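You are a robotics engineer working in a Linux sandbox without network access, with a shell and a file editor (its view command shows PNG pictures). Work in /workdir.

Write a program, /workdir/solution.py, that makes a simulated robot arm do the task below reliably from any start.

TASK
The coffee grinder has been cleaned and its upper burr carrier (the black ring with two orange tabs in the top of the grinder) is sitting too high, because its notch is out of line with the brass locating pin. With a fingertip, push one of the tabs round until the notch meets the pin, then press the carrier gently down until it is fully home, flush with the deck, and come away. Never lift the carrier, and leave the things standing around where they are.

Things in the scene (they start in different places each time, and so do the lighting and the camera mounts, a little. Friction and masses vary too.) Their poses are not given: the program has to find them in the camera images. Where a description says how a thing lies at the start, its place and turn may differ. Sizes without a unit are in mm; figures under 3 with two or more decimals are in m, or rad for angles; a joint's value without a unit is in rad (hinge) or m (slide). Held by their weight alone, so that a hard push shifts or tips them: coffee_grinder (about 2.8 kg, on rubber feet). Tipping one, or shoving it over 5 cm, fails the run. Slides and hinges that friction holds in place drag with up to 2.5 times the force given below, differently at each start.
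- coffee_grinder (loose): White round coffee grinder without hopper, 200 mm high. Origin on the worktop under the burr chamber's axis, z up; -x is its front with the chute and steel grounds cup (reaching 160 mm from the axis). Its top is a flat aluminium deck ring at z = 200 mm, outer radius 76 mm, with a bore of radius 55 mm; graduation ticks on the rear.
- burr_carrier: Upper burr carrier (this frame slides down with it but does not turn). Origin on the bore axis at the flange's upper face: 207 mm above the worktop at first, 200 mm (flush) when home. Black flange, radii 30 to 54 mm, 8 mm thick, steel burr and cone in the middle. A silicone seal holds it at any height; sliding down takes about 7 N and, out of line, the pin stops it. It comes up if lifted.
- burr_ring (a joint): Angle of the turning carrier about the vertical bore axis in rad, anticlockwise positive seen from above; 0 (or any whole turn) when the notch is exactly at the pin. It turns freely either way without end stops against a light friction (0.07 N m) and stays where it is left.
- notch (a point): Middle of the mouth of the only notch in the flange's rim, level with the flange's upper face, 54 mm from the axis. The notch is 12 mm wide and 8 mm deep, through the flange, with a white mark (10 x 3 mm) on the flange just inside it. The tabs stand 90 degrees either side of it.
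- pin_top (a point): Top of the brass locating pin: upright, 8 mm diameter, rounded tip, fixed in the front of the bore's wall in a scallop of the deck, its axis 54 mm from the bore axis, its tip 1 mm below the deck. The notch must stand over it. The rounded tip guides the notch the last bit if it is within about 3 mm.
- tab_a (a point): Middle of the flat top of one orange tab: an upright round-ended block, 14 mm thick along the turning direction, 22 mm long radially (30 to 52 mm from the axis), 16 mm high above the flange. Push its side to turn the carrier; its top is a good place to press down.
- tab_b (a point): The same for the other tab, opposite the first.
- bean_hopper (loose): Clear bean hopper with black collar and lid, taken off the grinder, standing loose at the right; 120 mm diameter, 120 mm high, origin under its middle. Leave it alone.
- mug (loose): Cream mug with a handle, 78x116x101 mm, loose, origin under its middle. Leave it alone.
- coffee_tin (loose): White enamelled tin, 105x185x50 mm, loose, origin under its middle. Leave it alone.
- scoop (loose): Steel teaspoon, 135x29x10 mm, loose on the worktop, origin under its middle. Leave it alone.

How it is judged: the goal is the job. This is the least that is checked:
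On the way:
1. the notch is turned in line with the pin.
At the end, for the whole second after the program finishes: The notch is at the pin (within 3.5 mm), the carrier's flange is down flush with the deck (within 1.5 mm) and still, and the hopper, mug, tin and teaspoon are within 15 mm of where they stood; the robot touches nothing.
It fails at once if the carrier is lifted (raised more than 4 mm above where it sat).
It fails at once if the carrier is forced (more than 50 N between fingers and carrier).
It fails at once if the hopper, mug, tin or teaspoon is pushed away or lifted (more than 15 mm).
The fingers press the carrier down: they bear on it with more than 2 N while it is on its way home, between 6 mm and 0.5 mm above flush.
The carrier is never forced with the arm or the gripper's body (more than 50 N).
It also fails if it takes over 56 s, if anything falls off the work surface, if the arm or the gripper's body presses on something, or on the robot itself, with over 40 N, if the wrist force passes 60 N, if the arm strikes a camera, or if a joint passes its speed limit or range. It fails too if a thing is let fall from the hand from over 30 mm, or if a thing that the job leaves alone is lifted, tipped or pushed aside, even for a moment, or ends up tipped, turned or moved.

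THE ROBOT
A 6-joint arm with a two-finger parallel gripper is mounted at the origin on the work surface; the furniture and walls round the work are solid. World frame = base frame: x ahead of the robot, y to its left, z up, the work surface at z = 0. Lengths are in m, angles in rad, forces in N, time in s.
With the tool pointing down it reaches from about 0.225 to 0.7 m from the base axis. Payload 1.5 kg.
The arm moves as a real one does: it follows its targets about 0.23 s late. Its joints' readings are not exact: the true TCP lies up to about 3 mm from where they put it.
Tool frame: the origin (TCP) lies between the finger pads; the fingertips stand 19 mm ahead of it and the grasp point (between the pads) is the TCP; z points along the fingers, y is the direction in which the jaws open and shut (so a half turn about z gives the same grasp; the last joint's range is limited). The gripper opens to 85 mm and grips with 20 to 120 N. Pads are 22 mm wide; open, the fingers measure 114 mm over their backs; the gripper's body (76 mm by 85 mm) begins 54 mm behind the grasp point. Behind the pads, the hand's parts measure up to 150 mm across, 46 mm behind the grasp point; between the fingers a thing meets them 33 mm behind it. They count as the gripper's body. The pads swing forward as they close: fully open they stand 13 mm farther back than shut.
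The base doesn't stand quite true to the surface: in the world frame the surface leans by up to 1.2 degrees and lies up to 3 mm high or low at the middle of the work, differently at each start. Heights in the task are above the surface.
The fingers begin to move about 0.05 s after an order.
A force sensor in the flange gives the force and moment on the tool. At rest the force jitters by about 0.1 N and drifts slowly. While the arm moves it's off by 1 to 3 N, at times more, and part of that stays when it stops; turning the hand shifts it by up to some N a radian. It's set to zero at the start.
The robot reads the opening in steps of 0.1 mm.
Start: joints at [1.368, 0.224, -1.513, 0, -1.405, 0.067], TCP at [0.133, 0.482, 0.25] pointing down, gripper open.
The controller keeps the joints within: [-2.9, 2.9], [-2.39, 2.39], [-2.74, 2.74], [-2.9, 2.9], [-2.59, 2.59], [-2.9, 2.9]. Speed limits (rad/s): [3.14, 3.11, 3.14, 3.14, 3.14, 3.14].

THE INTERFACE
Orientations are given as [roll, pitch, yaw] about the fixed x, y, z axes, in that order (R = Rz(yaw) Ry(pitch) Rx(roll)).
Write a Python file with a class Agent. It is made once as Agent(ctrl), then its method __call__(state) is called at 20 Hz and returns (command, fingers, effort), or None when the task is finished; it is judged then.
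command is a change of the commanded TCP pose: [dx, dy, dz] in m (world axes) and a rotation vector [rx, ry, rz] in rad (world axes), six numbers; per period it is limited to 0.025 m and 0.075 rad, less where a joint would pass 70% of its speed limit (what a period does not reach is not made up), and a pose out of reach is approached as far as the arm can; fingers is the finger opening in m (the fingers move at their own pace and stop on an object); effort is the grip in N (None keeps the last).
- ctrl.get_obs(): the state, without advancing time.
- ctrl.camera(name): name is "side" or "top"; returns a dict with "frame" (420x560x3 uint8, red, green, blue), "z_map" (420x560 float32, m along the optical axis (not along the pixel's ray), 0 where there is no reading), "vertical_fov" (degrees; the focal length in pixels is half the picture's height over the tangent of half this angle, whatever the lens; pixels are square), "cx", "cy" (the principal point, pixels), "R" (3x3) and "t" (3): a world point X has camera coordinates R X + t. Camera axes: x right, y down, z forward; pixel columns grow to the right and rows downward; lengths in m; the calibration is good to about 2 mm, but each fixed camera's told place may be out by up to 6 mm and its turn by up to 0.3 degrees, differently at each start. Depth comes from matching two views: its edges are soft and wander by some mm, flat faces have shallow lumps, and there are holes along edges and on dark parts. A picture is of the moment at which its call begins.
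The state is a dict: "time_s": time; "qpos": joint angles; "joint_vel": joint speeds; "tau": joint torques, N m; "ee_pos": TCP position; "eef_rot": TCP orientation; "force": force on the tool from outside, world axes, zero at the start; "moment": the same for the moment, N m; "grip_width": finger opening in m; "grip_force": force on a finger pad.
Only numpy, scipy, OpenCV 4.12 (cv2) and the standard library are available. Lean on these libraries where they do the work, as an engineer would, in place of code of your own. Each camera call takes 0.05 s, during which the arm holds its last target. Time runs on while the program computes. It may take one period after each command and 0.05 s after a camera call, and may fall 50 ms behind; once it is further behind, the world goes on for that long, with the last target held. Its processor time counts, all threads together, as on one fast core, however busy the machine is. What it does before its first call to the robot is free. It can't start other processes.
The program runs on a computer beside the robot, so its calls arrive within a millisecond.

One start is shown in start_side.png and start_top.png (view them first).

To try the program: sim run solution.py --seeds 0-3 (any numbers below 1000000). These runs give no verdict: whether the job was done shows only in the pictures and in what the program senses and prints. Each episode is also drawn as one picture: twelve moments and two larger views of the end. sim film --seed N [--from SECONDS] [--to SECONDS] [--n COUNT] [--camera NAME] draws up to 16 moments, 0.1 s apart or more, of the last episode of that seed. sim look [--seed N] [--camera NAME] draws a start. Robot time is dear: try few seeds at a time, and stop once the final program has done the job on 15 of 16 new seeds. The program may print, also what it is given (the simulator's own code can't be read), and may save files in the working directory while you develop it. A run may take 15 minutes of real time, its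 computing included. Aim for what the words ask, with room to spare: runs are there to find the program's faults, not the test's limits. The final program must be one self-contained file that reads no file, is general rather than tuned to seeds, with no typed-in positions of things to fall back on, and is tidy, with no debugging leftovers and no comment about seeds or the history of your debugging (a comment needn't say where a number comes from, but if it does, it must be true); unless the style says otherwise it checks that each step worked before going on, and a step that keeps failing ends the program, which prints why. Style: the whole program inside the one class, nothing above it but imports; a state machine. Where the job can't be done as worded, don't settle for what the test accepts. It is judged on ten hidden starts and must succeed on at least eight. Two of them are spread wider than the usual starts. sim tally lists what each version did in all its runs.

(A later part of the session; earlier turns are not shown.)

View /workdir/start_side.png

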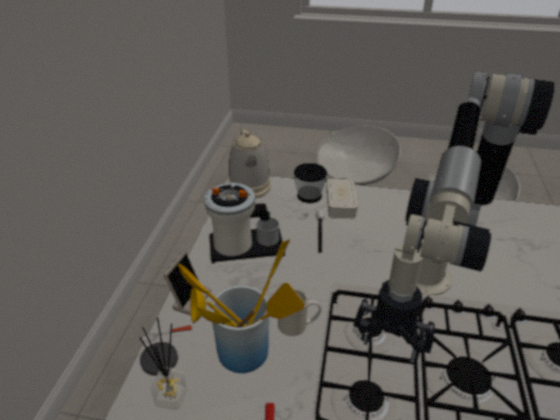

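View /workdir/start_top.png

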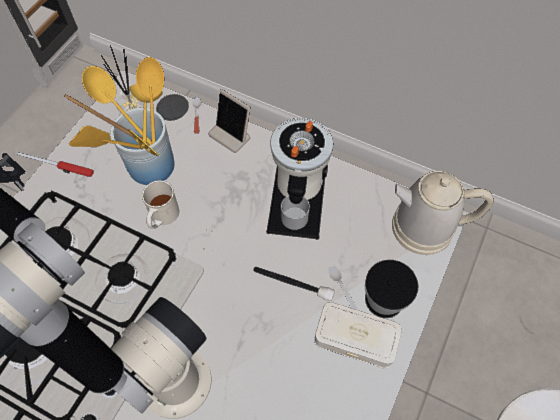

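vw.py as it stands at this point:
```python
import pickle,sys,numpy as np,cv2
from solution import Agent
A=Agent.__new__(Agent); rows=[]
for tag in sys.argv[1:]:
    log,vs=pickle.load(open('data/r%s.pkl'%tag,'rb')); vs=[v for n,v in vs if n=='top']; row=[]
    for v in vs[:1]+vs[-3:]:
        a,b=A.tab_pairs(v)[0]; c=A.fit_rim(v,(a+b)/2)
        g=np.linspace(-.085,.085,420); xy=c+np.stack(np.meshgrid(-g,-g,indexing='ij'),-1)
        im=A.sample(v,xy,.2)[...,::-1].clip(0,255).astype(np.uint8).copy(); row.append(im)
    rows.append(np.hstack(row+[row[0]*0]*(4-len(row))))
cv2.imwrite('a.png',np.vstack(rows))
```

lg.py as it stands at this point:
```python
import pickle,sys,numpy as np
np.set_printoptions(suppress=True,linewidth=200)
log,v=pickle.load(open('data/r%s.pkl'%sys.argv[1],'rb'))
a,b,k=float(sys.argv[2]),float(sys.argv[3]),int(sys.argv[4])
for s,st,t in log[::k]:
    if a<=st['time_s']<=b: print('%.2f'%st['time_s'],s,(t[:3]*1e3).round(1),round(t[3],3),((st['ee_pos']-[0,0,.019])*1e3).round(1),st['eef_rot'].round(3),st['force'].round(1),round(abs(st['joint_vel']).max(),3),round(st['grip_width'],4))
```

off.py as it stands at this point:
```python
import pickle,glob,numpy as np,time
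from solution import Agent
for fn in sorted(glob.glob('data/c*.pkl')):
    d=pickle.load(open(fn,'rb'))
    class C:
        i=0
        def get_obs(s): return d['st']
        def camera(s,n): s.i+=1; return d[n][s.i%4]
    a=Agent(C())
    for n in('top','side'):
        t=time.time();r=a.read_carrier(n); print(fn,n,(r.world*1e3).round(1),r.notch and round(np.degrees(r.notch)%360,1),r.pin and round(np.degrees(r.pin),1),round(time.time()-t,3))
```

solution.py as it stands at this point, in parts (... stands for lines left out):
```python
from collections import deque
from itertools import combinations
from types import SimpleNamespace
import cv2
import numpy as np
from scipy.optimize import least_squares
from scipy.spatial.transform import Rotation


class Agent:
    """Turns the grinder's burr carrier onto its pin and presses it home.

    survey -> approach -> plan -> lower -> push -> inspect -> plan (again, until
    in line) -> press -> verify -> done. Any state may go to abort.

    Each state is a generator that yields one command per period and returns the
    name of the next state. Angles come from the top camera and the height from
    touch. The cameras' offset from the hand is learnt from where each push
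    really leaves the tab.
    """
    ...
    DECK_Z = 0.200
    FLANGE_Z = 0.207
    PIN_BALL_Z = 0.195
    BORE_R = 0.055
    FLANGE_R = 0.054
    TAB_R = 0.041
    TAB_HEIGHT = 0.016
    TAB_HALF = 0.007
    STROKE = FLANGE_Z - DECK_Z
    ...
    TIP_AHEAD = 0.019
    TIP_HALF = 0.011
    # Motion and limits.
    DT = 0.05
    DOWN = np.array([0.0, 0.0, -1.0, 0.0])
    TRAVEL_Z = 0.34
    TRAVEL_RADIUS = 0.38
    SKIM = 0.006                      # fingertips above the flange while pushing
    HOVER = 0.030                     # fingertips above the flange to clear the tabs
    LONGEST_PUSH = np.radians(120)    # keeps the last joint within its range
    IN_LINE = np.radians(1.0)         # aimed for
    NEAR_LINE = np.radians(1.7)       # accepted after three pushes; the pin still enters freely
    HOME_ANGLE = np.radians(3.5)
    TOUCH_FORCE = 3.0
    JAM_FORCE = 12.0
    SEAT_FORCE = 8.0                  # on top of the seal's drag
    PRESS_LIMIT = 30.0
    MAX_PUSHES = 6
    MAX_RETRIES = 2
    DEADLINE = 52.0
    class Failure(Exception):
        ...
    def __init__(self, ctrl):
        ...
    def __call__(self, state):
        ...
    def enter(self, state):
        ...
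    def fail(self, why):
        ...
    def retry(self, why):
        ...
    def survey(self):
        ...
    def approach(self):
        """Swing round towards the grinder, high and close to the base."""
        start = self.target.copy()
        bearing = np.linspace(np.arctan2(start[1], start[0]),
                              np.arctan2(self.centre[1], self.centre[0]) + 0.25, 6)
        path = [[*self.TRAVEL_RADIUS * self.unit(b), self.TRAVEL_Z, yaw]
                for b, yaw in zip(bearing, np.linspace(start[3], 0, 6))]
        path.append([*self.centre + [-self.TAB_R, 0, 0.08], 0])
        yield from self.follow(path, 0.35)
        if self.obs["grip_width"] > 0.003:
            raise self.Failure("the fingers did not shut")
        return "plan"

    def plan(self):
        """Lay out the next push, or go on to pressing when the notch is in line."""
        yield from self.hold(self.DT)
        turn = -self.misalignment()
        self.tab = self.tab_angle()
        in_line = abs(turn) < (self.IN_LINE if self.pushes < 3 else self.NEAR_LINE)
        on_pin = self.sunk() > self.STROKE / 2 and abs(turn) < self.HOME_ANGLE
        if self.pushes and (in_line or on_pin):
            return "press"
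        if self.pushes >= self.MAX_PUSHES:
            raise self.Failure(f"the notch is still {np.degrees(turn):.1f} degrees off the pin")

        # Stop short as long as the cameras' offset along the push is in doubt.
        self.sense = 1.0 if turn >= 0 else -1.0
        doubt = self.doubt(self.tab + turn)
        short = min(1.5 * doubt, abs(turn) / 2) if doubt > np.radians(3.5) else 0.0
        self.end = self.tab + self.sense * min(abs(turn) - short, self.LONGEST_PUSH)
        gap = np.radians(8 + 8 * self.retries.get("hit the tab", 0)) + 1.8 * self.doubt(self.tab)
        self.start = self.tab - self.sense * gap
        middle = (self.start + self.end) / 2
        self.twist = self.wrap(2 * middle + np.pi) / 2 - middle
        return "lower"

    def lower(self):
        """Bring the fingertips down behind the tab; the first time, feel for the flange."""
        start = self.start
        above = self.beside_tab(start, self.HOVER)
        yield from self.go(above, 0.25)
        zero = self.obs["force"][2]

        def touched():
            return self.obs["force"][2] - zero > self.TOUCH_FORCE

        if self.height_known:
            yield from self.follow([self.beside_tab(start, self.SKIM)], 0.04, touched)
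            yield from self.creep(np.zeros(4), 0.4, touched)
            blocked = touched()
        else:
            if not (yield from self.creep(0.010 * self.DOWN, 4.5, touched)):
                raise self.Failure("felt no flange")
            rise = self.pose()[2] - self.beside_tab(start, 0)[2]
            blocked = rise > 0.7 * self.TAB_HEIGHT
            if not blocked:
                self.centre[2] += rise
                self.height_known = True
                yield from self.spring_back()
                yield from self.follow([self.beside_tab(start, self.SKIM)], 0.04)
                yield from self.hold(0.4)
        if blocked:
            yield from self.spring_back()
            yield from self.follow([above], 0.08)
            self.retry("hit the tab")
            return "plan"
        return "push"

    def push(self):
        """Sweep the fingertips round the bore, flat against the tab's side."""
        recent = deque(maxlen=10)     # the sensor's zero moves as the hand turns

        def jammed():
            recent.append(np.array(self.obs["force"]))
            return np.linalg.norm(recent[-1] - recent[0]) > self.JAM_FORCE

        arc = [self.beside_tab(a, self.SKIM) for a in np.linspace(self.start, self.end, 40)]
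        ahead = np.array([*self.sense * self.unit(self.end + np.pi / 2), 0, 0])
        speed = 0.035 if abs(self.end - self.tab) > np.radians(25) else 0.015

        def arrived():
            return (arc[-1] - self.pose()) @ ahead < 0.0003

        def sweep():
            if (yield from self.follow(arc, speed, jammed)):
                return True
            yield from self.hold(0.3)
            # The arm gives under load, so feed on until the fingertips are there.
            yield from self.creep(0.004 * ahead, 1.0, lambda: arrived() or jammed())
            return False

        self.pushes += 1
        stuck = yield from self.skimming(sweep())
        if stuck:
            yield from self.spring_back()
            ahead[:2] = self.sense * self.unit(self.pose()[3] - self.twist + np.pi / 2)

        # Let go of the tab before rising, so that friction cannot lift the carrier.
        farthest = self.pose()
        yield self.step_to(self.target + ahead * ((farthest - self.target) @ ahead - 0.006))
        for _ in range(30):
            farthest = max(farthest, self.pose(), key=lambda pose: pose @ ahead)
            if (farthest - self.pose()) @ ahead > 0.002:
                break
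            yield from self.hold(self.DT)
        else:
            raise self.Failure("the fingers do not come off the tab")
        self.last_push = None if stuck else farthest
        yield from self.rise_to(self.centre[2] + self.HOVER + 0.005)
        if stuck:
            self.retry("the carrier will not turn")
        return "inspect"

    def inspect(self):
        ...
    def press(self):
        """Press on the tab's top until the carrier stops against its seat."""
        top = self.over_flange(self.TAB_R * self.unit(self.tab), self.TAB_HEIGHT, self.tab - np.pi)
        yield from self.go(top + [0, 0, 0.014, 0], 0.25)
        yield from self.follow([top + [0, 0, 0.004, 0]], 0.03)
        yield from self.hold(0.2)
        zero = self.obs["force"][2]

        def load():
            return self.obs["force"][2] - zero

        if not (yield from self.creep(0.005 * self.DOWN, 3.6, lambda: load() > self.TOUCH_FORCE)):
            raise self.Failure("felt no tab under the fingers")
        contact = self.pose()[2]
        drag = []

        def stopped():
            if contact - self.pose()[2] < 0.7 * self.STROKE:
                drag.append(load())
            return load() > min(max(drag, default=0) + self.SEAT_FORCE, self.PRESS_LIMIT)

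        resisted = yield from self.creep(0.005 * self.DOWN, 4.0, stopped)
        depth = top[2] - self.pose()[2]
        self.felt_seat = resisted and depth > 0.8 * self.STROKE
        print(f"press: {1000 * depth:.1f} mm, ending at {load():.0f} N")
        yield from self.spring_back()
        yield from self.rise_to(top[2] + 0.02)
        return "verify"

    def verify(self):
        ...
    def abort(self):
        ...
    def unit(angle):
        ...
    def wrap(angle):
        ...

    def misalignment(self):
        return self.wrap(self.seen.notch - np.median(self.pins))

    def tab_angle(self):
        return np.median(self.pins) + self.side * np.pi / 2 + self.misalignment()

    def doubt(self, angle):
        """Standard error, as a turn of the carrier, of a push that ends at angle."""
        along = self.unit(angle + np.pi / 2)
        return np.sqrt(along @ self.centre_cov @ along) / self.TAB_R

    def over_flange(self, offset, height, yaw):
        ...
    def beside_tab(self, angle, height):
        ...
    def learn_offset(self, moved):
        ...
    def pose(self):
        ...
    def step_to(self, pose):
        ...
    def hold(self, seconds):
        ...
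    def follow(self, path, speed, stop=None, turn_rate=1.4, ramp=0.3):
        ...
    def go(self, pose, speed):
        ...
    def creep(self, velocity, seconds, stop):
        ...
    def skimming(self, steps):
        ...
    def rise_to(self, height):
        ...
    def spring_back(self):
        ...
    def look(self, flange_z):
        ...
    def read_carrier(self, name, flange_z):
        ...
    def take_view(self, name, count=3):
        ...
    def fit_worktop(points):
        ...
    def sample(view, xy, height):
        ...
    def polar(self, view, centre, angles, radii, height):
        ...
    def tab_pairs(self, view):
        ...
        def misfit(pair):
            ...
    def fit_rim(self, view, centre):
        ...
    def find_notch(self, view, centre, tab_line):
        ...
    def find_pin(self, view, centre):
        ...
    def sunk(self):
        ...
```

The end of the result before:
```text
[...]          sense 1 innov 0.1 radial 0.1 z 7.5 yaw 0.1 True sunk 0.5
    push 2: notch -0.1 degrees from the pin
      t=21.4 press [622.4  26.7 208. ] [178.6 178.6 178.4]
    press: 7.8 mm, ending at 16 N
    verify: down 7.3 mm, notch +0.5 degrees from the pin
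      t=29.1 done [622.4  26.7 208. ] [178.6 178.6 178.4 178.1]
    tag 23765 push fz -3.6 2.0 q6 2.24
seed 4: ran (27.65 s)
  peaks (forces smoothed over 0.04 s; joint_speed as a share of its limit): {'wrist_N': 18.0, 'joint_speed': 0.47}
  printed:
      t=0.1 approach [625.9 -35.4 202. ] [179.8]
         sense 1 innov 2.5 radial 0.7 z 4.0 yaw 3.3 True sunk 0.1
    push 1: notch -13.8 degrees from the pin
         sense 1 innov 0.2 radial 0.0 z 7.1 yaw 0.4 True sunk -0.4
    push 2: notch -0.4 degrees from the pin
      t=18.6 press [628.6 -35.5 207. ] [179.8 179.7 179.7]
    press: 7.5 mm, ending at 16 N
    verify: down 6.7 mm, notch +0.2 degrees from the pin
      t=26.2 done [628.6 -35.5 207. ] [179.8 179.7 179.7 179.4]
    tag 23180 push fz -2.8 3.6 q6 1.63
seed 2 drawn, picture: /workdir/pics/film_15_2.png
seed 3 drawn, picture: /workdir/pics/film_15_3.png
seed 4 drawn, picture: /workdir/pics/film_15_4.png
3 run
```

```bash
cd /workdir; python3 vw.py 22572 23765 23180; python3 lg.py 22572 7 26 3 | grep -E "push"
```

View /workdir/a.png

View /workdir/pics/film_15_2.png

```text
8.00 push [520.4 109.5 214.4] -0.078 [521.7 108.9 212.6] [ 3.14   0.003 -0.117] [-2.2 -1.7 -0.4] 0.007 0.0
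8.15 push [516.4 111.4 214.4] 0.02 [521.6 109.2 214.3] [ 3.141  0.001 -0.104] [-2.3 -2.1  0.1] 0.206 0.0
8.30 push [511.5 113.1 214.4] 0.137 [521.4 111.  217.7] [-3.14  -0.005 -0.047] [-2.1 -0.5 -0.3] 0.489 0.0
8.45 push [506.4 114.3 214.5] 0.253 [517.5 112.8 218.8] [-3.14  -0.005  0.049] [-0.4 -2.4 -0.6] 0.652 0.0
8.60 push [501.2 114.8 214.4] 0.37 [511.5 113.9 218.1] [-3.141 -0.001  0.16 ] [-0.7 -1.7 -0.8] 0.708 0.0
8.75 push [496.  114.7 214.4] 0.487 [506.2 114.9 217.3] [-3.141  0.     0.275] [-0.3 -1.8 -1.3] 0.725 0.0
8.90 push [490.8 114.  214.4] 0.604 [501.  115.3 216.5] [-3.141  0.     0.392] [-0.5 -1.2  0. ] 0.734 0.0
9.05 push [485.7 112.7 214.4] 0.721 [496.7 115.6 216.4] [ 3.141 -0.003  0.509] [1.1 1.2 1.9] 0.74 -0.0
9.20 push [480.8 110.9 214.3] 0.838 [491.5 115.3 216.3] [ 3.141 -0.004  0.627] [0.8 4.5 1.3] 0.749 -0.0
9.35 push [476.2 108.5 214.3] 0.955 [486.3 114.1 216. ] [ 3.141 -0.003  0.744] [0.6 5.5 3.9] 0.755 -0.0
9.50 push [471.9 105.5 214.2] 1.071 [481.2 112.5 215.6] [ 3.141 -0.002  0.862] [-0.7  3.8  1.8] 0.763 -0.0
9.65 push [467.9 102.1 214.1] 1.188 [476.3 111.  215.5] [ 3.141 -0.002  0.981] [0.5 3.5 3.4] 0.773 -0.0
9.80 push [464.4  98.2 214. ] 1.305 [471.8 109.3 215.5] [ 3.14  -0.002  1.101] [-0.9  3.6  2.3] 0.778 0.0
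9.95 push [461.4  94.  214. ] 1.422 [467.4 106.2 215.3] [ 3.141 -0.001  1.218] [-2.9  5.8  2.7] 0.787 0.0
10.10 push [458.9  89.4 213.9] 1.539 [463.6 102.2 215.1] [-3.141 -0.     1.335] [-3.1  5.3  2.5] 0.795 0.0
10.25 push [456.9  84.5 213.8] 1.656 [460.4  97.8 215. ] [-3.14   0.     1.452] [-5.4  4.5  2.5] 0.808 0.0
10.40 push [455.5  79.5 213.7] 1.772 [457.7  93.  214.8] [-3.139  0.     1.569] [-6.5  5.5  2.3] 0.808 0.0
10.55 push [454.7  74.3 213.6] 1.889 [455.7  88.  214.7] [-3.138  0.     1.686] [-4.8  5.1  1.4] 0.817 0.0
10.70 push [454.5  69.1 213.5] 2.006 [454.6  82.8 214.6] [-3.138 -0.     1.802] [-3.3  5.6  1. ] 0.82 0.0
10.85 push [454.9  63.9 213.4] 2.123 [454.3  77.5 214.4] [-3.139 -0.001  1.919] [-3.6  3.1  0.6] 0.824 0.0
11.00 push [455.9  58.8 213.3] 2.24 [454.1  72.2 214.3] [-3.139 -0.001  2.035] [-3.9  3.4  0.6] 0.826 0.0
11.15 push [457.   55.4 213.3] 2.318 [454.5  66.9 214.1] [-3.139 -0.001  2.152] [-4.7  4.4  0.4] 0.812 0.0
11.30 push [457.2  54.6 213.2] 2.337 [455.1  62.2 214.1] [-3.139 -0.002  2.254] [-5.2  2.9  1.1] 0.599 0.0
11.45 push [457.2  54.6 213.2] 2.337 [455.5  59.4 214.1] [-3.139 -0.002  2.314] [-5.4  2.2  0.6] 0.262 0.0
11.60 push [457.4  54.5 213.2] 2.337 [456.2  58.1 214.1] [-3.14  -0.001  2.335] [-5.6  2.5 -0.1] 0.073 0.0
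11.75 push [457.8  54.  213.2] 2.337 [456.5  57.5 214.1] [-3.141 -0.001  2.34 ] [-4.9  2.3  0.5] 0.024 0.0
11.90 push [458.2  53.6 213.2] 2.337 [456.9  56.9 214.1] [ 3.141 -0.     2.341] [-4.6  2.1  0.8] 0.01 0.0
12.05 push [458.6  53.2 213.2] 2.337 [457.1  56.3 214.1] [3.141 0.    2.341] [-4.2  1.9  0.6] 0.011 0.0
12.20 push [459.   52.7 213.2] 2.337 [457.6  55.6 214.1] [3.14  0.001 2.34 ] [-4.8  1.9  0.2] 0.015 0.0
12.35 push [452.9  59.1 209.8] 2.337 [458.1  55.  213.8] [3.139 0.001 2.34 ] [-3.1  2.1  1.6] 0.031 0.0
12.50 push [452.9  59.1 209.8] 2.337 [456.8  55.8 210.5] [3.14  0.001 2.335] [ 0.9  0.4 -0.6] 0.079 0.0
12.65 push [452.9  59.1 214.5] 2.337 [454.1  57.5 209.2] [-3.14  -0.001  2.335] [-0.4  1.   0.2] 0.029 0.0
12.80 push [452.9  59.1 226.2] 2.337 [453.9  58.7 210.9] [3.14  0.001 2.336] [-0.1  1.8 -0.2] 0.025 0.0
12.95 push [452.9  59.1 237.9] 2.337 [451.4  58.7 215.3] [-3.138 -0.002  2.337] [ 0.5  1.2 -0.6] 0.176 0.0
13.10 push [452.9  59.1 242.6] 2.337 [452.8  59.2 228.7] [-3.141 -0.     2.337] [0.6 1.7 0.3] 0.177 0.0
18.95 push [457.2  60.1 213.4] -0.993 [457.2  61.8 214.1] [ 3.142 -0.001 -1.03 ] [-3.6  0.6 -0.1] 0.005 0.0
19.10 push [458.1  56.1 213.3] -0.899 [457.2  61.4 214. ] [ 3.142 -0.001 -1.017] [-4.1  0.4 -0.1] 0.229 0.0
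19.25 push [459.7  51.3 213.2] -0.787 [457.6  59.  213.7] [ 3.141 -0.001 -0.963] [-3.8 -0.5  0.5] 0.544 0.0
19.40 push [461.7  46.7 213.2] -0.675 [458.2  54.9 213. ] [ 3.14   0.    -0.871] [-4.  -0.5 -0.3] 0.72 0.0
19.55 push [464.3  42.4 213.1] -0.563 [458.6  50.5 211.8] [ 3.138  0.002 -0.764] [-4.6  2.4  2.3] 0.771 -0.0
19.70 push [467.1  38.7 213. ] -0.458 [459.3  45.8 210.1] [ 3.136  0.005 -0.654] [-5.6  1.1  2.8] 0.784 -0.0
19.85 push [468.8  36.8 213. ] -0.402 [462.2  41.5 210.3] [ 3.137  0.005 -0.545] [-8.2 -1.5  1.1] 0.727 0.0
20.00 push [469.   36.6 213. ] -0.396 [465.   38.2 210.4] [ 3.138  0.004 -0.459] [-7.4 -2.4 -1.2] 0.462 0.0
20.15 push [469.   36.6 213. ] -0.396 [466.4  36.7 211. ] [ 3.138  0.004 -0.415] [-6.1 -0.5 -3.8] 0.17 0.0
20.30 push [469.4  36.4 213. ] -0.396 [468.   36.7 213.7] [ 3.14   0.002 -0.4  ] [-6.1 -0.7 -3.2] 0.049 0.0
20.45 push [463.3  39.  214.6] -0.396 [468.8  36.7 215. ] [ 3.141  0.    -0.396] [-5.7 -0.5 -3.3] 0.014 0.0
20.60 push [463.3  39.  214.6] -0.396 [469.2  36.6 215.2] [ 3.141 -0.    -0.396] [-5.5 -0.8 -3.3] 0.002 0.0
20.75 push [463.3  39.  214.6] -0.396 [467.3  36.3 215.5] [ 3.141 -0.    -0.399] [-3.1 -1.  -0.2] 0.069 0.0
20.90 push [463.3  39.  219.2] -0.396 [464.6  37.3 215.5] [ 3.141  0.    -0.398] [-3.3 -1.7  0. ] 0.027 0.0
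21.05 push [463.3  39.  230.9] -0.396 [464.1  38.3 216.4] [ 3.142 -0.001 -0.396] [-2.7  0.  -0.2] 0.022 0.0
21.20 push [463.3  39.  240.3] -0.396 [461.4  38.4 220.2] [ 3.138  0.005 -0.396] [-4.4 -1.2 -0.6] 0.163 0.0
25.10 push [462.8  35.5 213. ] -0.457 [462.7  36.  213.8] [-3.141 -0.    -0.465] [-2.7 -1.4  0.4] 0.005 0.0
25.25 push [463.8  34.4 213. ] -0.425 [462.8  36.  213.6] [-3.141  0.    -0.462] [-2.9 -1.4 -0.4] 0.056 0.0
25.40 push [465.2  32.9 213. ] -0.378 [462.8  35.4 213. ] [ 3.141  0.001 -0.445] [-3.2 -1.  -0. ] 0.183 0.0
25.55 push [466.7  31.4 213. ] -0.331 [462.9  34.  211.7] [ 3.14   0.003 -0.411] [-3.1 -1.4  0.7] 0.284 0.0
25.70 push [467.8  30.5 213. ] -0.3 [463.1  32.4 210.3] [ 3.138  0.006 -0.368] [-3.4 -1.4  0.4] 0.31 0.0
25.85 push [468.1  30.2 212.9] -0.292 [465.1  31.2 211. ] [ 3.14   0.004 -0.327] [-2.9 -1.3 -0.2] 0.234 0.0
26.00 push [468.1  30.2 212.9] -0.292 [467.3  30.7 212.5] [ 3.141  0.001 -0.303] [-5.3 -1.2 -2. ] 0.103 0.0
```

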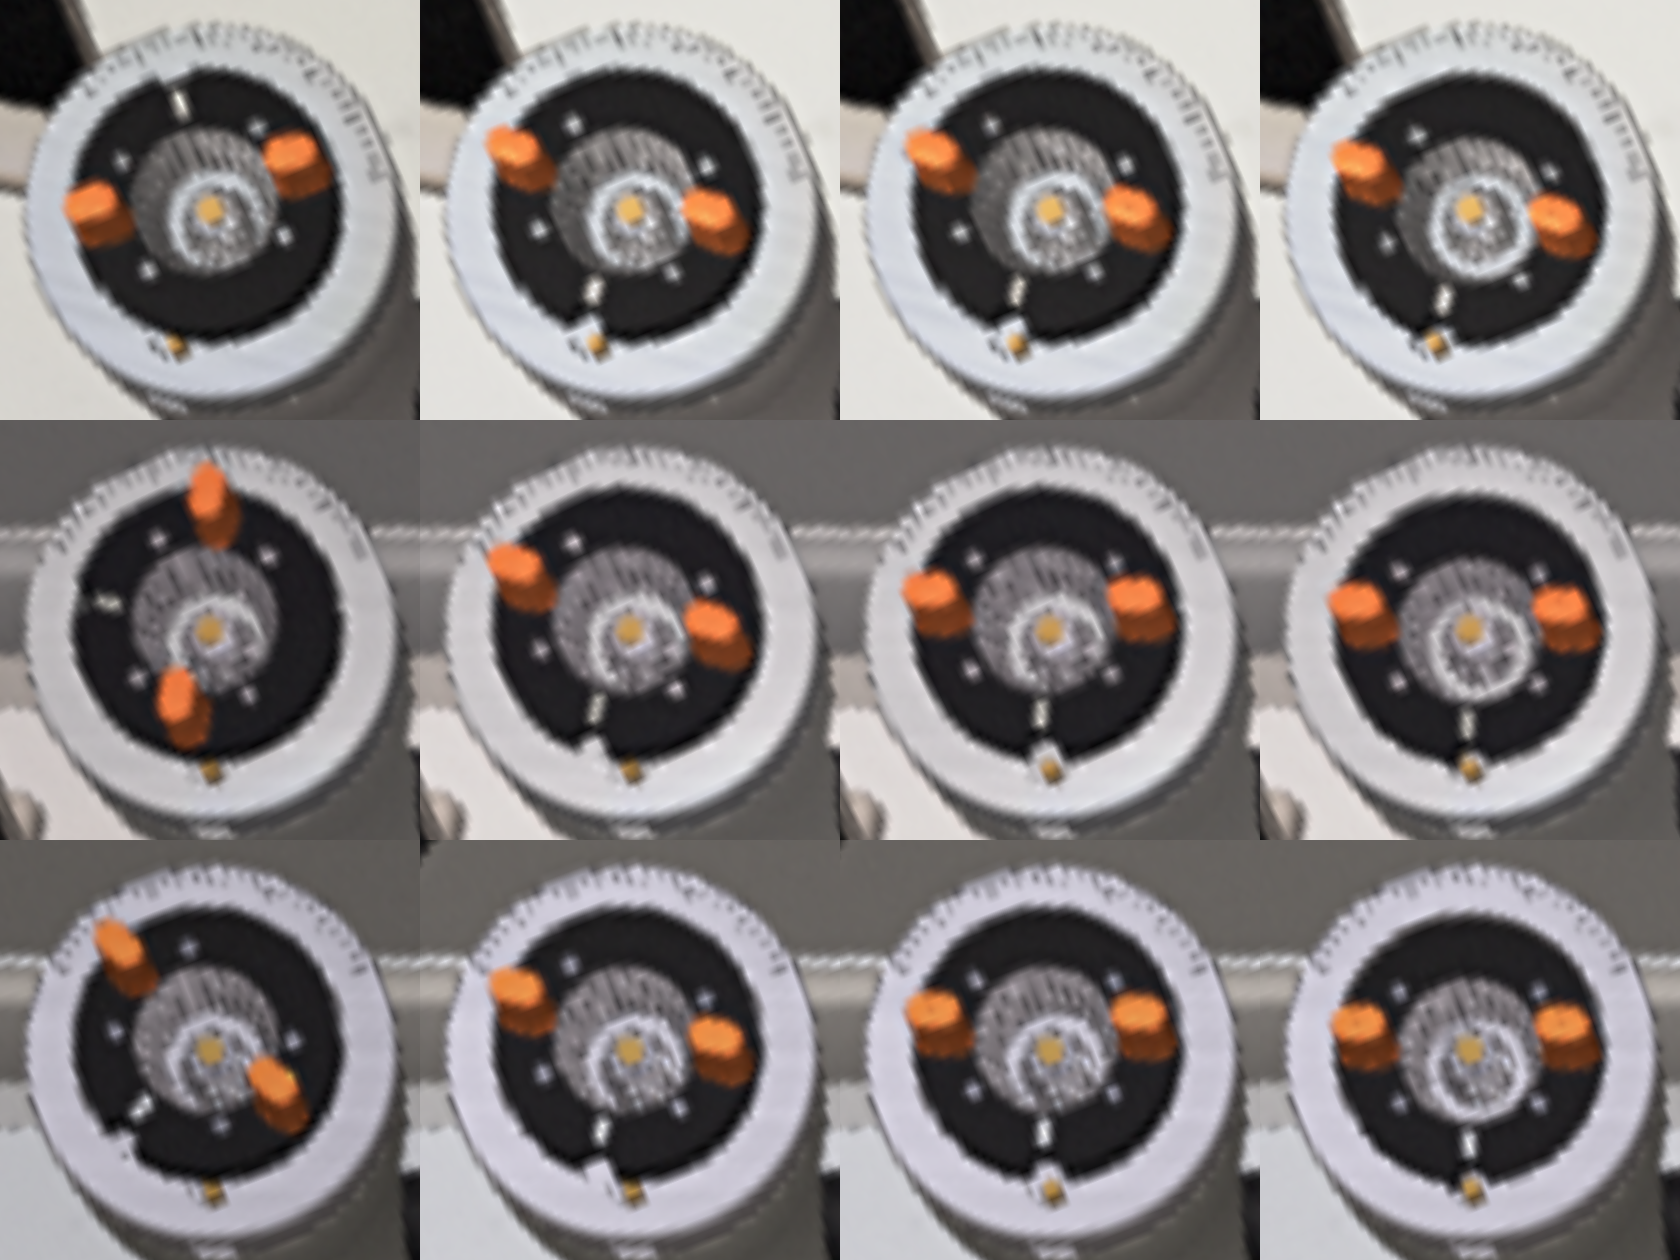

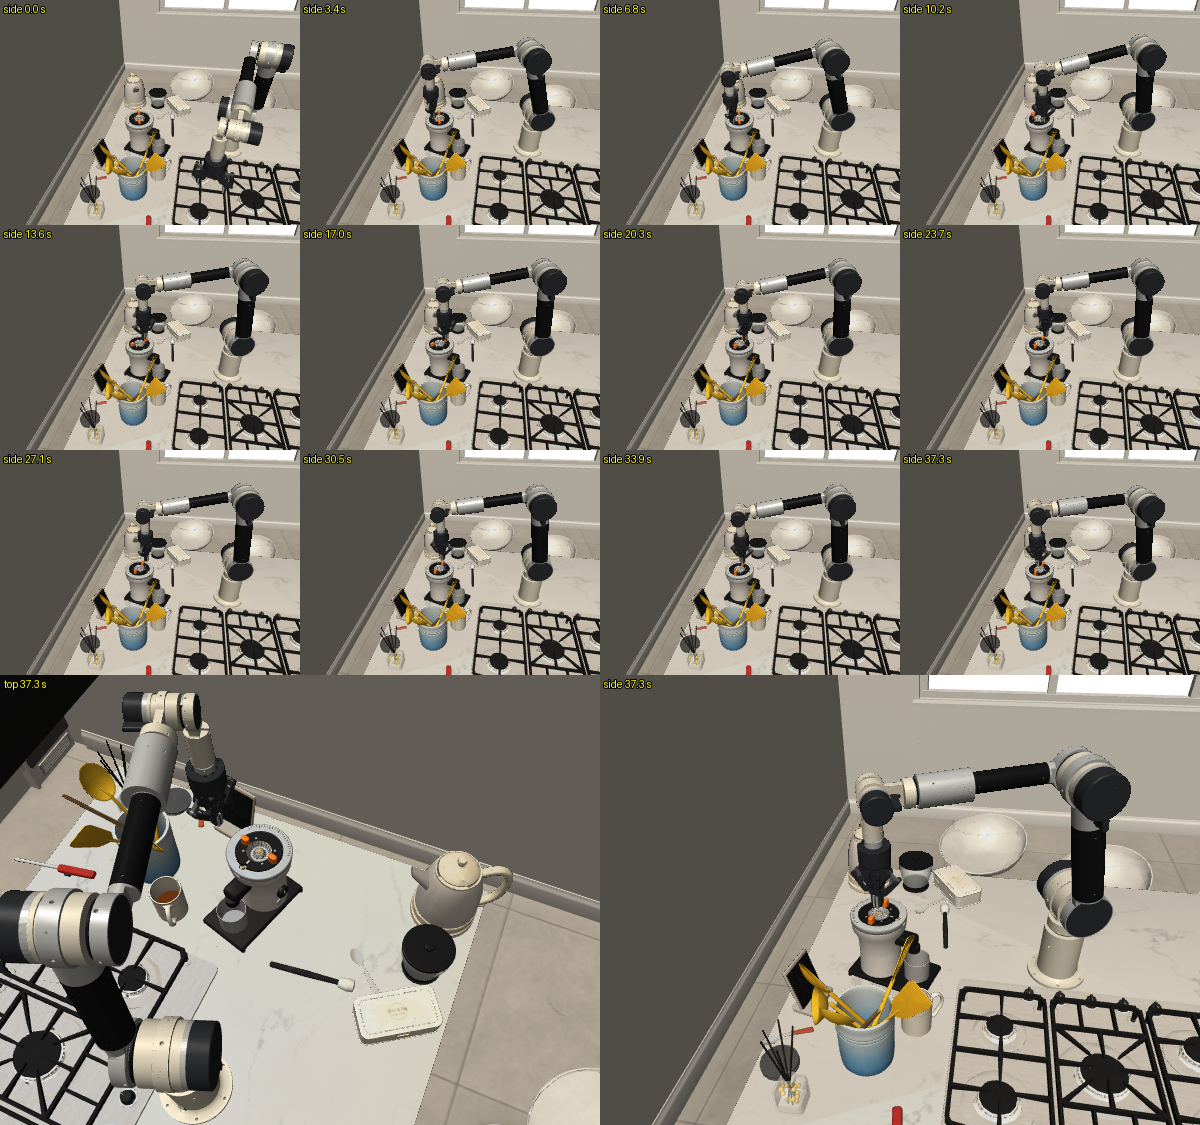

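```bash
cd /workdir; python3 - <<'E'
s=open('solution.py').read()
def rep(a,b):
    global s
    assert s.count(a)==1,a
    s=s.replace(a,b)
def between(a,b,new):
    global s
    i=s.index(a); j=s.index(b,i); s=s[:i]+new+s[j:]
rep('    LONGEST_PUSH = np.radians(120)    # keeps the last joint within its range\n','    YAW_RANGE = np.radians(150)       # either side of the arm\'s bearing; within the last joint\'s range\n')
between('        self.end = self.tab +','        return "lower"','''        gap = np.radians(8 + 8 * self.retries.get("hit the tab", 0)) + 1.8 * self.doubt(self.tab)
        self.start = self.tab - self.sense * gap

        def sweep_from(yaw):
            return min(gap + abs(turn) - short, self.YAW_RANGE - self.sense * (yaw - self.bearing()))

        yaw = max(self.yaws_along(self.start + np.pi / 2), key=sweep_from)
        self.end = self.start + self.sense * sweep_from(yaw)
        self.twist = yaw - self.start
''')
rep('''    def doubt(self''','''    def bearing(self):
        return np.arctan2(self.centre[1], self.centre[0])

    def yaws_along(self, angle):
        """Yaws within range that lay the pads' width along angle, the nearest first."""
        yaws = angle + np.pi * np.arange(-3, 3)
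        yaws = yaws[abs(yaws - self.bearing()) < self.YAW_RANGE]
        return sorted(yaws, key=lambda yaw: abs(yaw - self.target[3]))

    def doubt(self''')
rep('''np.linspace(np.arctan2(start[1], start[0]),
                              np.arctan2(self.centre[1], self.centre[0]) + 0.25, 6)''','np.linspace(np.arctan2(start[1], start[0]), self.bearing() + 0.25, 6)')
rep('        bearing = np.lin','        bearings = np.lin'); rep('zip(bearing,','zip(bearings,')
rep('''        top = self.over_flange(self.TAB_R * self.unit(self.tab), self.TAB_HEIGHT, self.tab - np.pi)
''','''        yaw = self.yaws_along(self.tab)[0]
        top = self.over_flange(self.TAB_R * self.unit(self.tab), self.TAB_HEIGHT, yaw)
''')
rep('''        yield self.step_to(self.target + ahead * ((farthest - self.target) @ ahead - 0.006))
''','''        yield self.step_to([*(farthest - 0.006 * ahead)[:3], self.target[3]])
''')
rep('''        in_line = abs(turn) < (self.IN_LINE if self.pushes < 3 else self.NEAR_LINE)
''','''        in_line = abs(turn) < (self.IN_LINE if self.pushes < 3 else self.NEAR_LINE)
''')
rep('''        start = self.start
''','')
i=s.index('    def lower('); j=s.index('    def push(')
s=s[:i]+s[i:j].replace('(start,','(self.start,')+s[j:]
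rep('''self.beside_tab(self.start, self.HOVER)
''','''self.beside_tab(self.start, self.HOVER)
        low = self.beside_tab(self.start, self.SKIM)
''') if False else None
rep('''    survey -> approach -> plan -> lower -> push -> inspect -> plan (again, until
    in line) -> press -> verify -> done. Any state may go to abort.''','''    survey -> approach -> plan -> (lower -> push -> inspect -> plan, until the
    notch is in line) -> press -> verify -> done. Any state may go to abort.''')
open('solution.py','w').write(s)
E
cat > st.py <<'E'
import pickle,glob,numpy as np
from solution import Agent
for fn in sorted(glob.glob('data/c*.pkl')):
    d=pickle.load(open(fn,'rb')); out=[]
    for g in ([1,1,1],[.45]*3,[1.3]*3,[1.1,1,.78],[.82,1,1.18],[.9,1.1,.9]):
        class C:
            i=0
            def get_obs(s): return d['st']
            def camera(s,n):
                s.i+=1; c=dict(d[n][s.i%4]); c['frame']=(c['frame']*np.array(g)).clip(0,255).astype(np.uint8); return c
        a=Agent(C()); r=a.read_carrier('top',.207); q=a.read_carrier('side',.207)
        out.append('None' if r is None or r.pin is None or r.notch is None else '%.1f/%.1f%s'%(np.degrees(r.notch)%360,np.degrees(r.pin),'' if q else '*'))
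    print(*out)
E
python3 st.py; sed -n 1,290p solution.py
```

```text
13.9/163.3 13.8/163.3 14.0/163.2 None 13.8/163.3* 13.9/163.3*
294.2/181.8 294.1/181.7* 294.2/181.7 None 294.1/181.7 294.2/181.7
74.9/159.5 74.8/159.5 74.8/159.5 None 75.0/159.5 74.8/159.5
81.4/178.6 81.4/178.6* 81.4/178.5 None 81.3/178.6 81.3/178.6
108.4/168.7 108.4/168.7* 108.4/168.7 108.4/168.7 108.3/168.7 108.6/168.7*
138.2/179.8 138.1/179.8* 138.1/179.8 None 138.2/179.8 137.9/179.8
from collections import deque
from itertools import combinations
from types import SimpleNamespace

import cv2
import numpy as np
from scipy.optimize import least_squares
from scipy.spatial.transform import Rotation


class Agent:
    """Turns the grinder's burr carrier onto its pin and presses it home.

    survey -> approach -> plan -> (lower -> push -> inspect -> plan, until the
    notch is in line) -> press -> verify -> done. Any state may go to abort.

    Each state is a generator that yields one command per period and returns the
    name of the next state. Angles come from the top camera and the height from
    touch. The cameras' offset from the hand is learnt from where each push
    really leaves the tab.
    """

    # The grinder, in m; heights are above the worktop.
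    DECK_Z = 0.200
    FLANGE_Z = 0.207
    PIN_BALL_Z = 0.195
    BORE_R = 0.055
    FLANGE_R = 0.054
    TAB_R = 0.041
    TAB_HEIGHT = 0.016
    TAB_HALF = 0.007
    STROKE = FLANGE_Z - DECK_Z

    # The shut fingers, in m. They push with the pads' flat side edges, because
    # their bevelled backs would bear down on the tab.
    TIP_AHEAD = 0.019
    TIP_HALF = 0.011

    # Motion and limits.
    DT = 0.05
    DOWN = np.array([0.0, 0.0, -1.0, 0.0])
    TRAVEL_Z = 0.34
    TRAVEL_RADIUS = 0.38
    SKIM = 0.006                      # fingertips above the flange while pushing
    HOVER = 0.030                     # fingertips above the flange to clear the tabs
    YAW_RANGE = np.radians(150)       # either side of the arm's bearing; within the last joint's range
    IN_LINE = np.radians(1.0)         # aimed for
    NEAR_LINE = np.radians(1.7)       # accepted after three pushes; the pin still enters freely
    HOME_ANGLE = np.radians(3.5)
    TOUCH_FORCE = 3.0
    JAM_FORCE = 12.0
    SEAT_FORCE = 8.0                  # on top of the seal's drag
    PRESS_LIMIT = 30.0
    MAX_PUSHES = 6
    MAX_RETRIES = 2
    DEADLINE = 52.0

    class Failure(Exception):
        """A step has failed for good."""

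    def __init__(self, ctrl):
        self.ctrl = ctrl
        self.obs = ctrl.get_obs()
        self.target = self.pose()     # commanded fingertip x, y, z and yaw
        self.worktop = {}             # the worktop's frame as each camera sees it
        self.first = None             # first reading of the top camera
        self.seen = None              # its latest reading
        self.pins = []                # all readings of the pin's angle
        self.centre = None            # bore axis at flange height, in the hand's coordinates
        self.centre_cov = np.eye(2) * 0.005 ** 2
        self.height_known = False
        self.side = None              # +1 or -1: on which side of the pin the pushed tab ends
        self.tab = None               # that tab's angle
        self.start = self.end = None  # tab angles at which the planned push begins and ends
        self.sense = None             # +1 if it turns anticlockwise, else -1
        self.twist = None             # hand's yaw less the tab angle during it
        self.last_push = None         # farthest pose of the fingertips in the last push
        self.felt_seat = False
        self.pushes = 0
        self.retries = {}
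        self.reason = None
        self.state = "survey"
        self.steps = self.survey()

    def __call__(self, state):
        self.obs = state
        if state["time_s"] > self.DEADLINE and self.state not in ("verify", "abort", "done"):
            self.fail("out of time")
        while self.state != "done":
            try:
                return next(self.steps), 0.0, 40.0
            except StopIteration as finished:
                self.enter(finished.value)
            except self.Failure as failure:
                self.fail(str(failure))
        return None

    def enter(self, state):
        self.state = state
        if state != "done":
            self.steps = getattr(self, state)()

    def fail(self, why):
        self.reason = f"{self.state}: {why}"
        self.enter("abort")

    def retry(self, why):
        """Count a setback, and give up if it keeps coming back."""
        self.retries[why] = self.retries.get(why, 0) + 1
        if self.retries[why] > self.MAX_RETRIES:
            raise self.Failure(why)
        print(f"{self.state}: {why}; trying again")

    # ------------------------------------------------------------------ states

    def survey(self):
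        """Find the carrier and the pin; both cameras vote on the grinder's place."""
        self.seen = self.read_carrier("top", self.FLANGE_Z)
        if self.seen is None or self.seen.notch is None or self.seen.pin is None:
            self.retry("cannot see the carrier, its mark and the pin")
            yield from self.hold(0.2)
            return "survey"
        self.first = self.seen
        self.pins.append(self.seen.pin)
        self.side = 1.0 if self.misalignment() < 0 else -1.0     # this tab passes nearest the robot
        self.centre = self.seen.world.copy()
        other = self.read_carrier("side", self.FLANGE_Z)
        if other is not None and np.linalg.norm(other.world - self.centre) < 0.035:
            self.centre = (self.centre + other.world) / 2
        return "approach"

    def approach(self):
        """Swing round towards the grinder, high and close to the base."""
        start = self.target.copy()
        bearings = np.linspace(np.arctan2(start[1], start[0]), self.bearing() + 0.25, 6)
        path = [[*self.TRAVEL_RADIUS * self.unit(b), self.TRAVEL_Z, yaw]
                for b, yaw in zip(bearings, np.linspace(start[3], 0, 6))]
        path.append([*self.centre + [-self.TAB_R, 0, 0.08], 0])
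        yield from self.follow(path, 0.35)
        if self.obs["grip_width"] > 0.003:
            raise self.Failure("the fingers did not shut")
        return "plan"

    def plan(self):
        """Lay out the next push, or go on to pressing when the notch is in line."""
        yield from self.hold(self.DT)
        turn = -self.misalignment()
        self.tab = self.tab_angle()
        in_line = abs(turn) < (self.IN_LINE if self.pushes < 3 else self.NEAR_LINE)
        on_pin = self.sunk() > self.STROKE / 2 and abs(turn) < self.HOME_ANGLE
        if self.pushes and (in_line or on_pin):
            return "press"
        if self.pushes >= self.MAX_PUSHES:
            raise self.Failure(f"the notch is still {np.degrees(turn):.1f} degrees off the pin")

        # Stop short as long as the cameras' offset along the push is in doubt.
        self.sense = 1.0 if turn >= 0 else -1.0
        doubt = self.doubt(self.tab + turn)
        short = min(1.5 * doubt, abs(turn) / 2) if doubt > np.radians(3.5) else 0.0
        gap = np.radians(8 + 8 * self.retries.get("hit the tab", 0)) + 1.8 * self.doubt(self.tab)
        self.start = self.tab - self.sense * gap

        def sweep_from(yaw):
            return min(gap + abs(turn) - short, self.YAW_RANGE - self.sense * (yaw - self.bearing()))

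        yaw = max(self.yaws_along(self.start + np.pi / 2), key=sweep_from)
        self.end = self.start + self.sense * sweep_from(yaw)
        self.twist = yaw - self.start
        return "lower"

    def lower(self):
        """Bring the fingertips down behind the tab; the first time, feel for the flange."""
        above = self.beside_tab(self.start, self.HOVER)
        yield from self.go(above, 0.25)
        zero = self.obs["force"][2]

        def touched():
            return self.obs["force"][2] - zero > self.TOUCH_FORCE

        if self.height_known:
            yield from self.follow([self.beside_tab(self.start, self.SKIM)], 0.04, touched)
            yield from self.creep(np.zeros(4), 0.4, touched)
            blocked = touched()
        else:
            if not (yield from self.creep(0.010 * self.DOWN, 4.5, touched)):
                raise self.Failure("felt no flange")
            rise = self.pose()[2] - self.beside_tab(self.start, 0)[2]
            blocked = rise > 0.7 * self.TAB_HEIGHT
            if not blocked:
                self.centre[2] += rise
                self.height_known = True
                yield from self.spring_back()
                yield from self.follow([self.beside_tab(self.start, self.SKIM)], 0.04)
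                yield from self.hold(0.4)
        if blocked:
            yield from self.spring_back()
            yield from self.follow([above], 0.08)
            self.retry("hit the tab")
            return "plan"
        return "push"

    def push(self):
        """Sweep the fingertips round the bore, flat against the tab's side."""
        recent = deque(maxlen=10)     # the sensor's zero moves as the hand turns

        def jammed():
            recent.append(np.array(self.obs["force"]))
            return np.linalg.norm(recent[-1] - recent[0]) > self.JAM_FORCE

        arc = [self.beside_tab(a, self.SKIM) for a in np.linspace(self.start, self.end, 40)]
        ahead = np.array([*self.sense * self.unit(self.end + np.pi / 2), 0, 0])
        speed = 0.035 if abs(self.end - self.tab) > np.radians(25) else 0.015

        def arrived():
            return (arc[-1] - self.pose()) @ ahead < 0.0003

        def sweep():
            if (yield from self.follow(arc, speed, jammed)):
                return True
            yield from self.hold(0.3)
            # The arm gives under load, so feed on until the fingertips are there.
            yield from self.creep(0.004 * ahead, 1.0, lambda: arrived() or jammed())
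            return False

        self.pushes += 1
        stuck = yield from self.skimming(sweep())
        if stuck:
            yield from self.spring_back()
            ahead[:2] = self.sense * self.unit(self.pose()[3] - self.twist + np.pi / 2)

        # Let go of the tab before rising, so that friction cannot lift the carrier.
        farthest = self.pose()
        yield self.step_to([*(farthest - 0.006 * ahead)[:3], self.target[3]])
        for _ in range(30):
            farthest = max(farthest, self.pose(), key=lambda pose: pose @ ahead)
            if (farthest - self.pose()) @ ahead > 0.002:
                break
            yield from self.hold(self.DT)
        else:
            raise self.Failure("the fingers do not come off the tab")
        self.last_push = None if stuck else farthest
        yield from self.rise_to(self.centre[2] + self.HOVER + 0.005)
        if stuck:
            self.retry("the carrier will not turn")
        return "inspect"

    def inspect(self):
        """Stand clear, read the angles again and learn from the last push."""
        before = self.seen.notch
        yield from self.look(self.FLANGE_Z)
        moved = abs(self.wrap(self.seen.notch - before)) > np.radians(0.5)
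        if self.last_push is not None:
            self.learn_offset(moved)
        print(f"push {self.pushes}: notch {np.degrees(self.misalignment()):+.1f} degrees from the pin")
        return "plan"

    def press(self):
        """Press on the tab's top until the carrier stops against its seat."""
        yaw = self.yaws_along(self.tab)[0]
        top = self.over_flange(self.TAB_R * self.unit(self.tab), self.TAB_HEIGHT, yaw)
        yield from self.go(top + [0, 0, 0.014, 0], 0.25)
        yield from self.follow([top + [0, 0, 0.004, 0]], 0.03)
        yield from self.hold(0.2)
        zero = self.obs["force"][2]

        def load():
            return self.obs["force"][2] - zero

        if not (yield from self.creep(0.005 * self.DOWN, 3.6, lambda: load() > self.TOUCH_FORCE)):
            raise self.Failure("felt no tab under the fingers")
        contact = self.pose()[2]
        drag = []

        def stopped():
            if contact - self.pose()[2] < 0.7 * self.STROKE:
                drag.append(load())
            return load() > min(max(drag, default=0) + self.SEAT_FORCE, self.PRESS_LIMIT)

        resisted = yield from self.creep(0.005 * self.DOWN, 4.0, stopped)
        depth = top[2] - self.pose()[2]
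        self.felt_seat = resisted and depth > 0.8 * self.STROKE
        print(f"press: {1000 * depth:.1f} mm, ending at {load():.0f} N")
        yield from self.spring_back()
        yield from self.rise_to(top[2] + 0.02)
        return "verify"

    def verify(self):
        """Come away and check in the picture that the carrier is down and on the pin."""
        yield from self.look(self.DECK_Z)
        drop, off = self.sunk(), self.misalignment()
```

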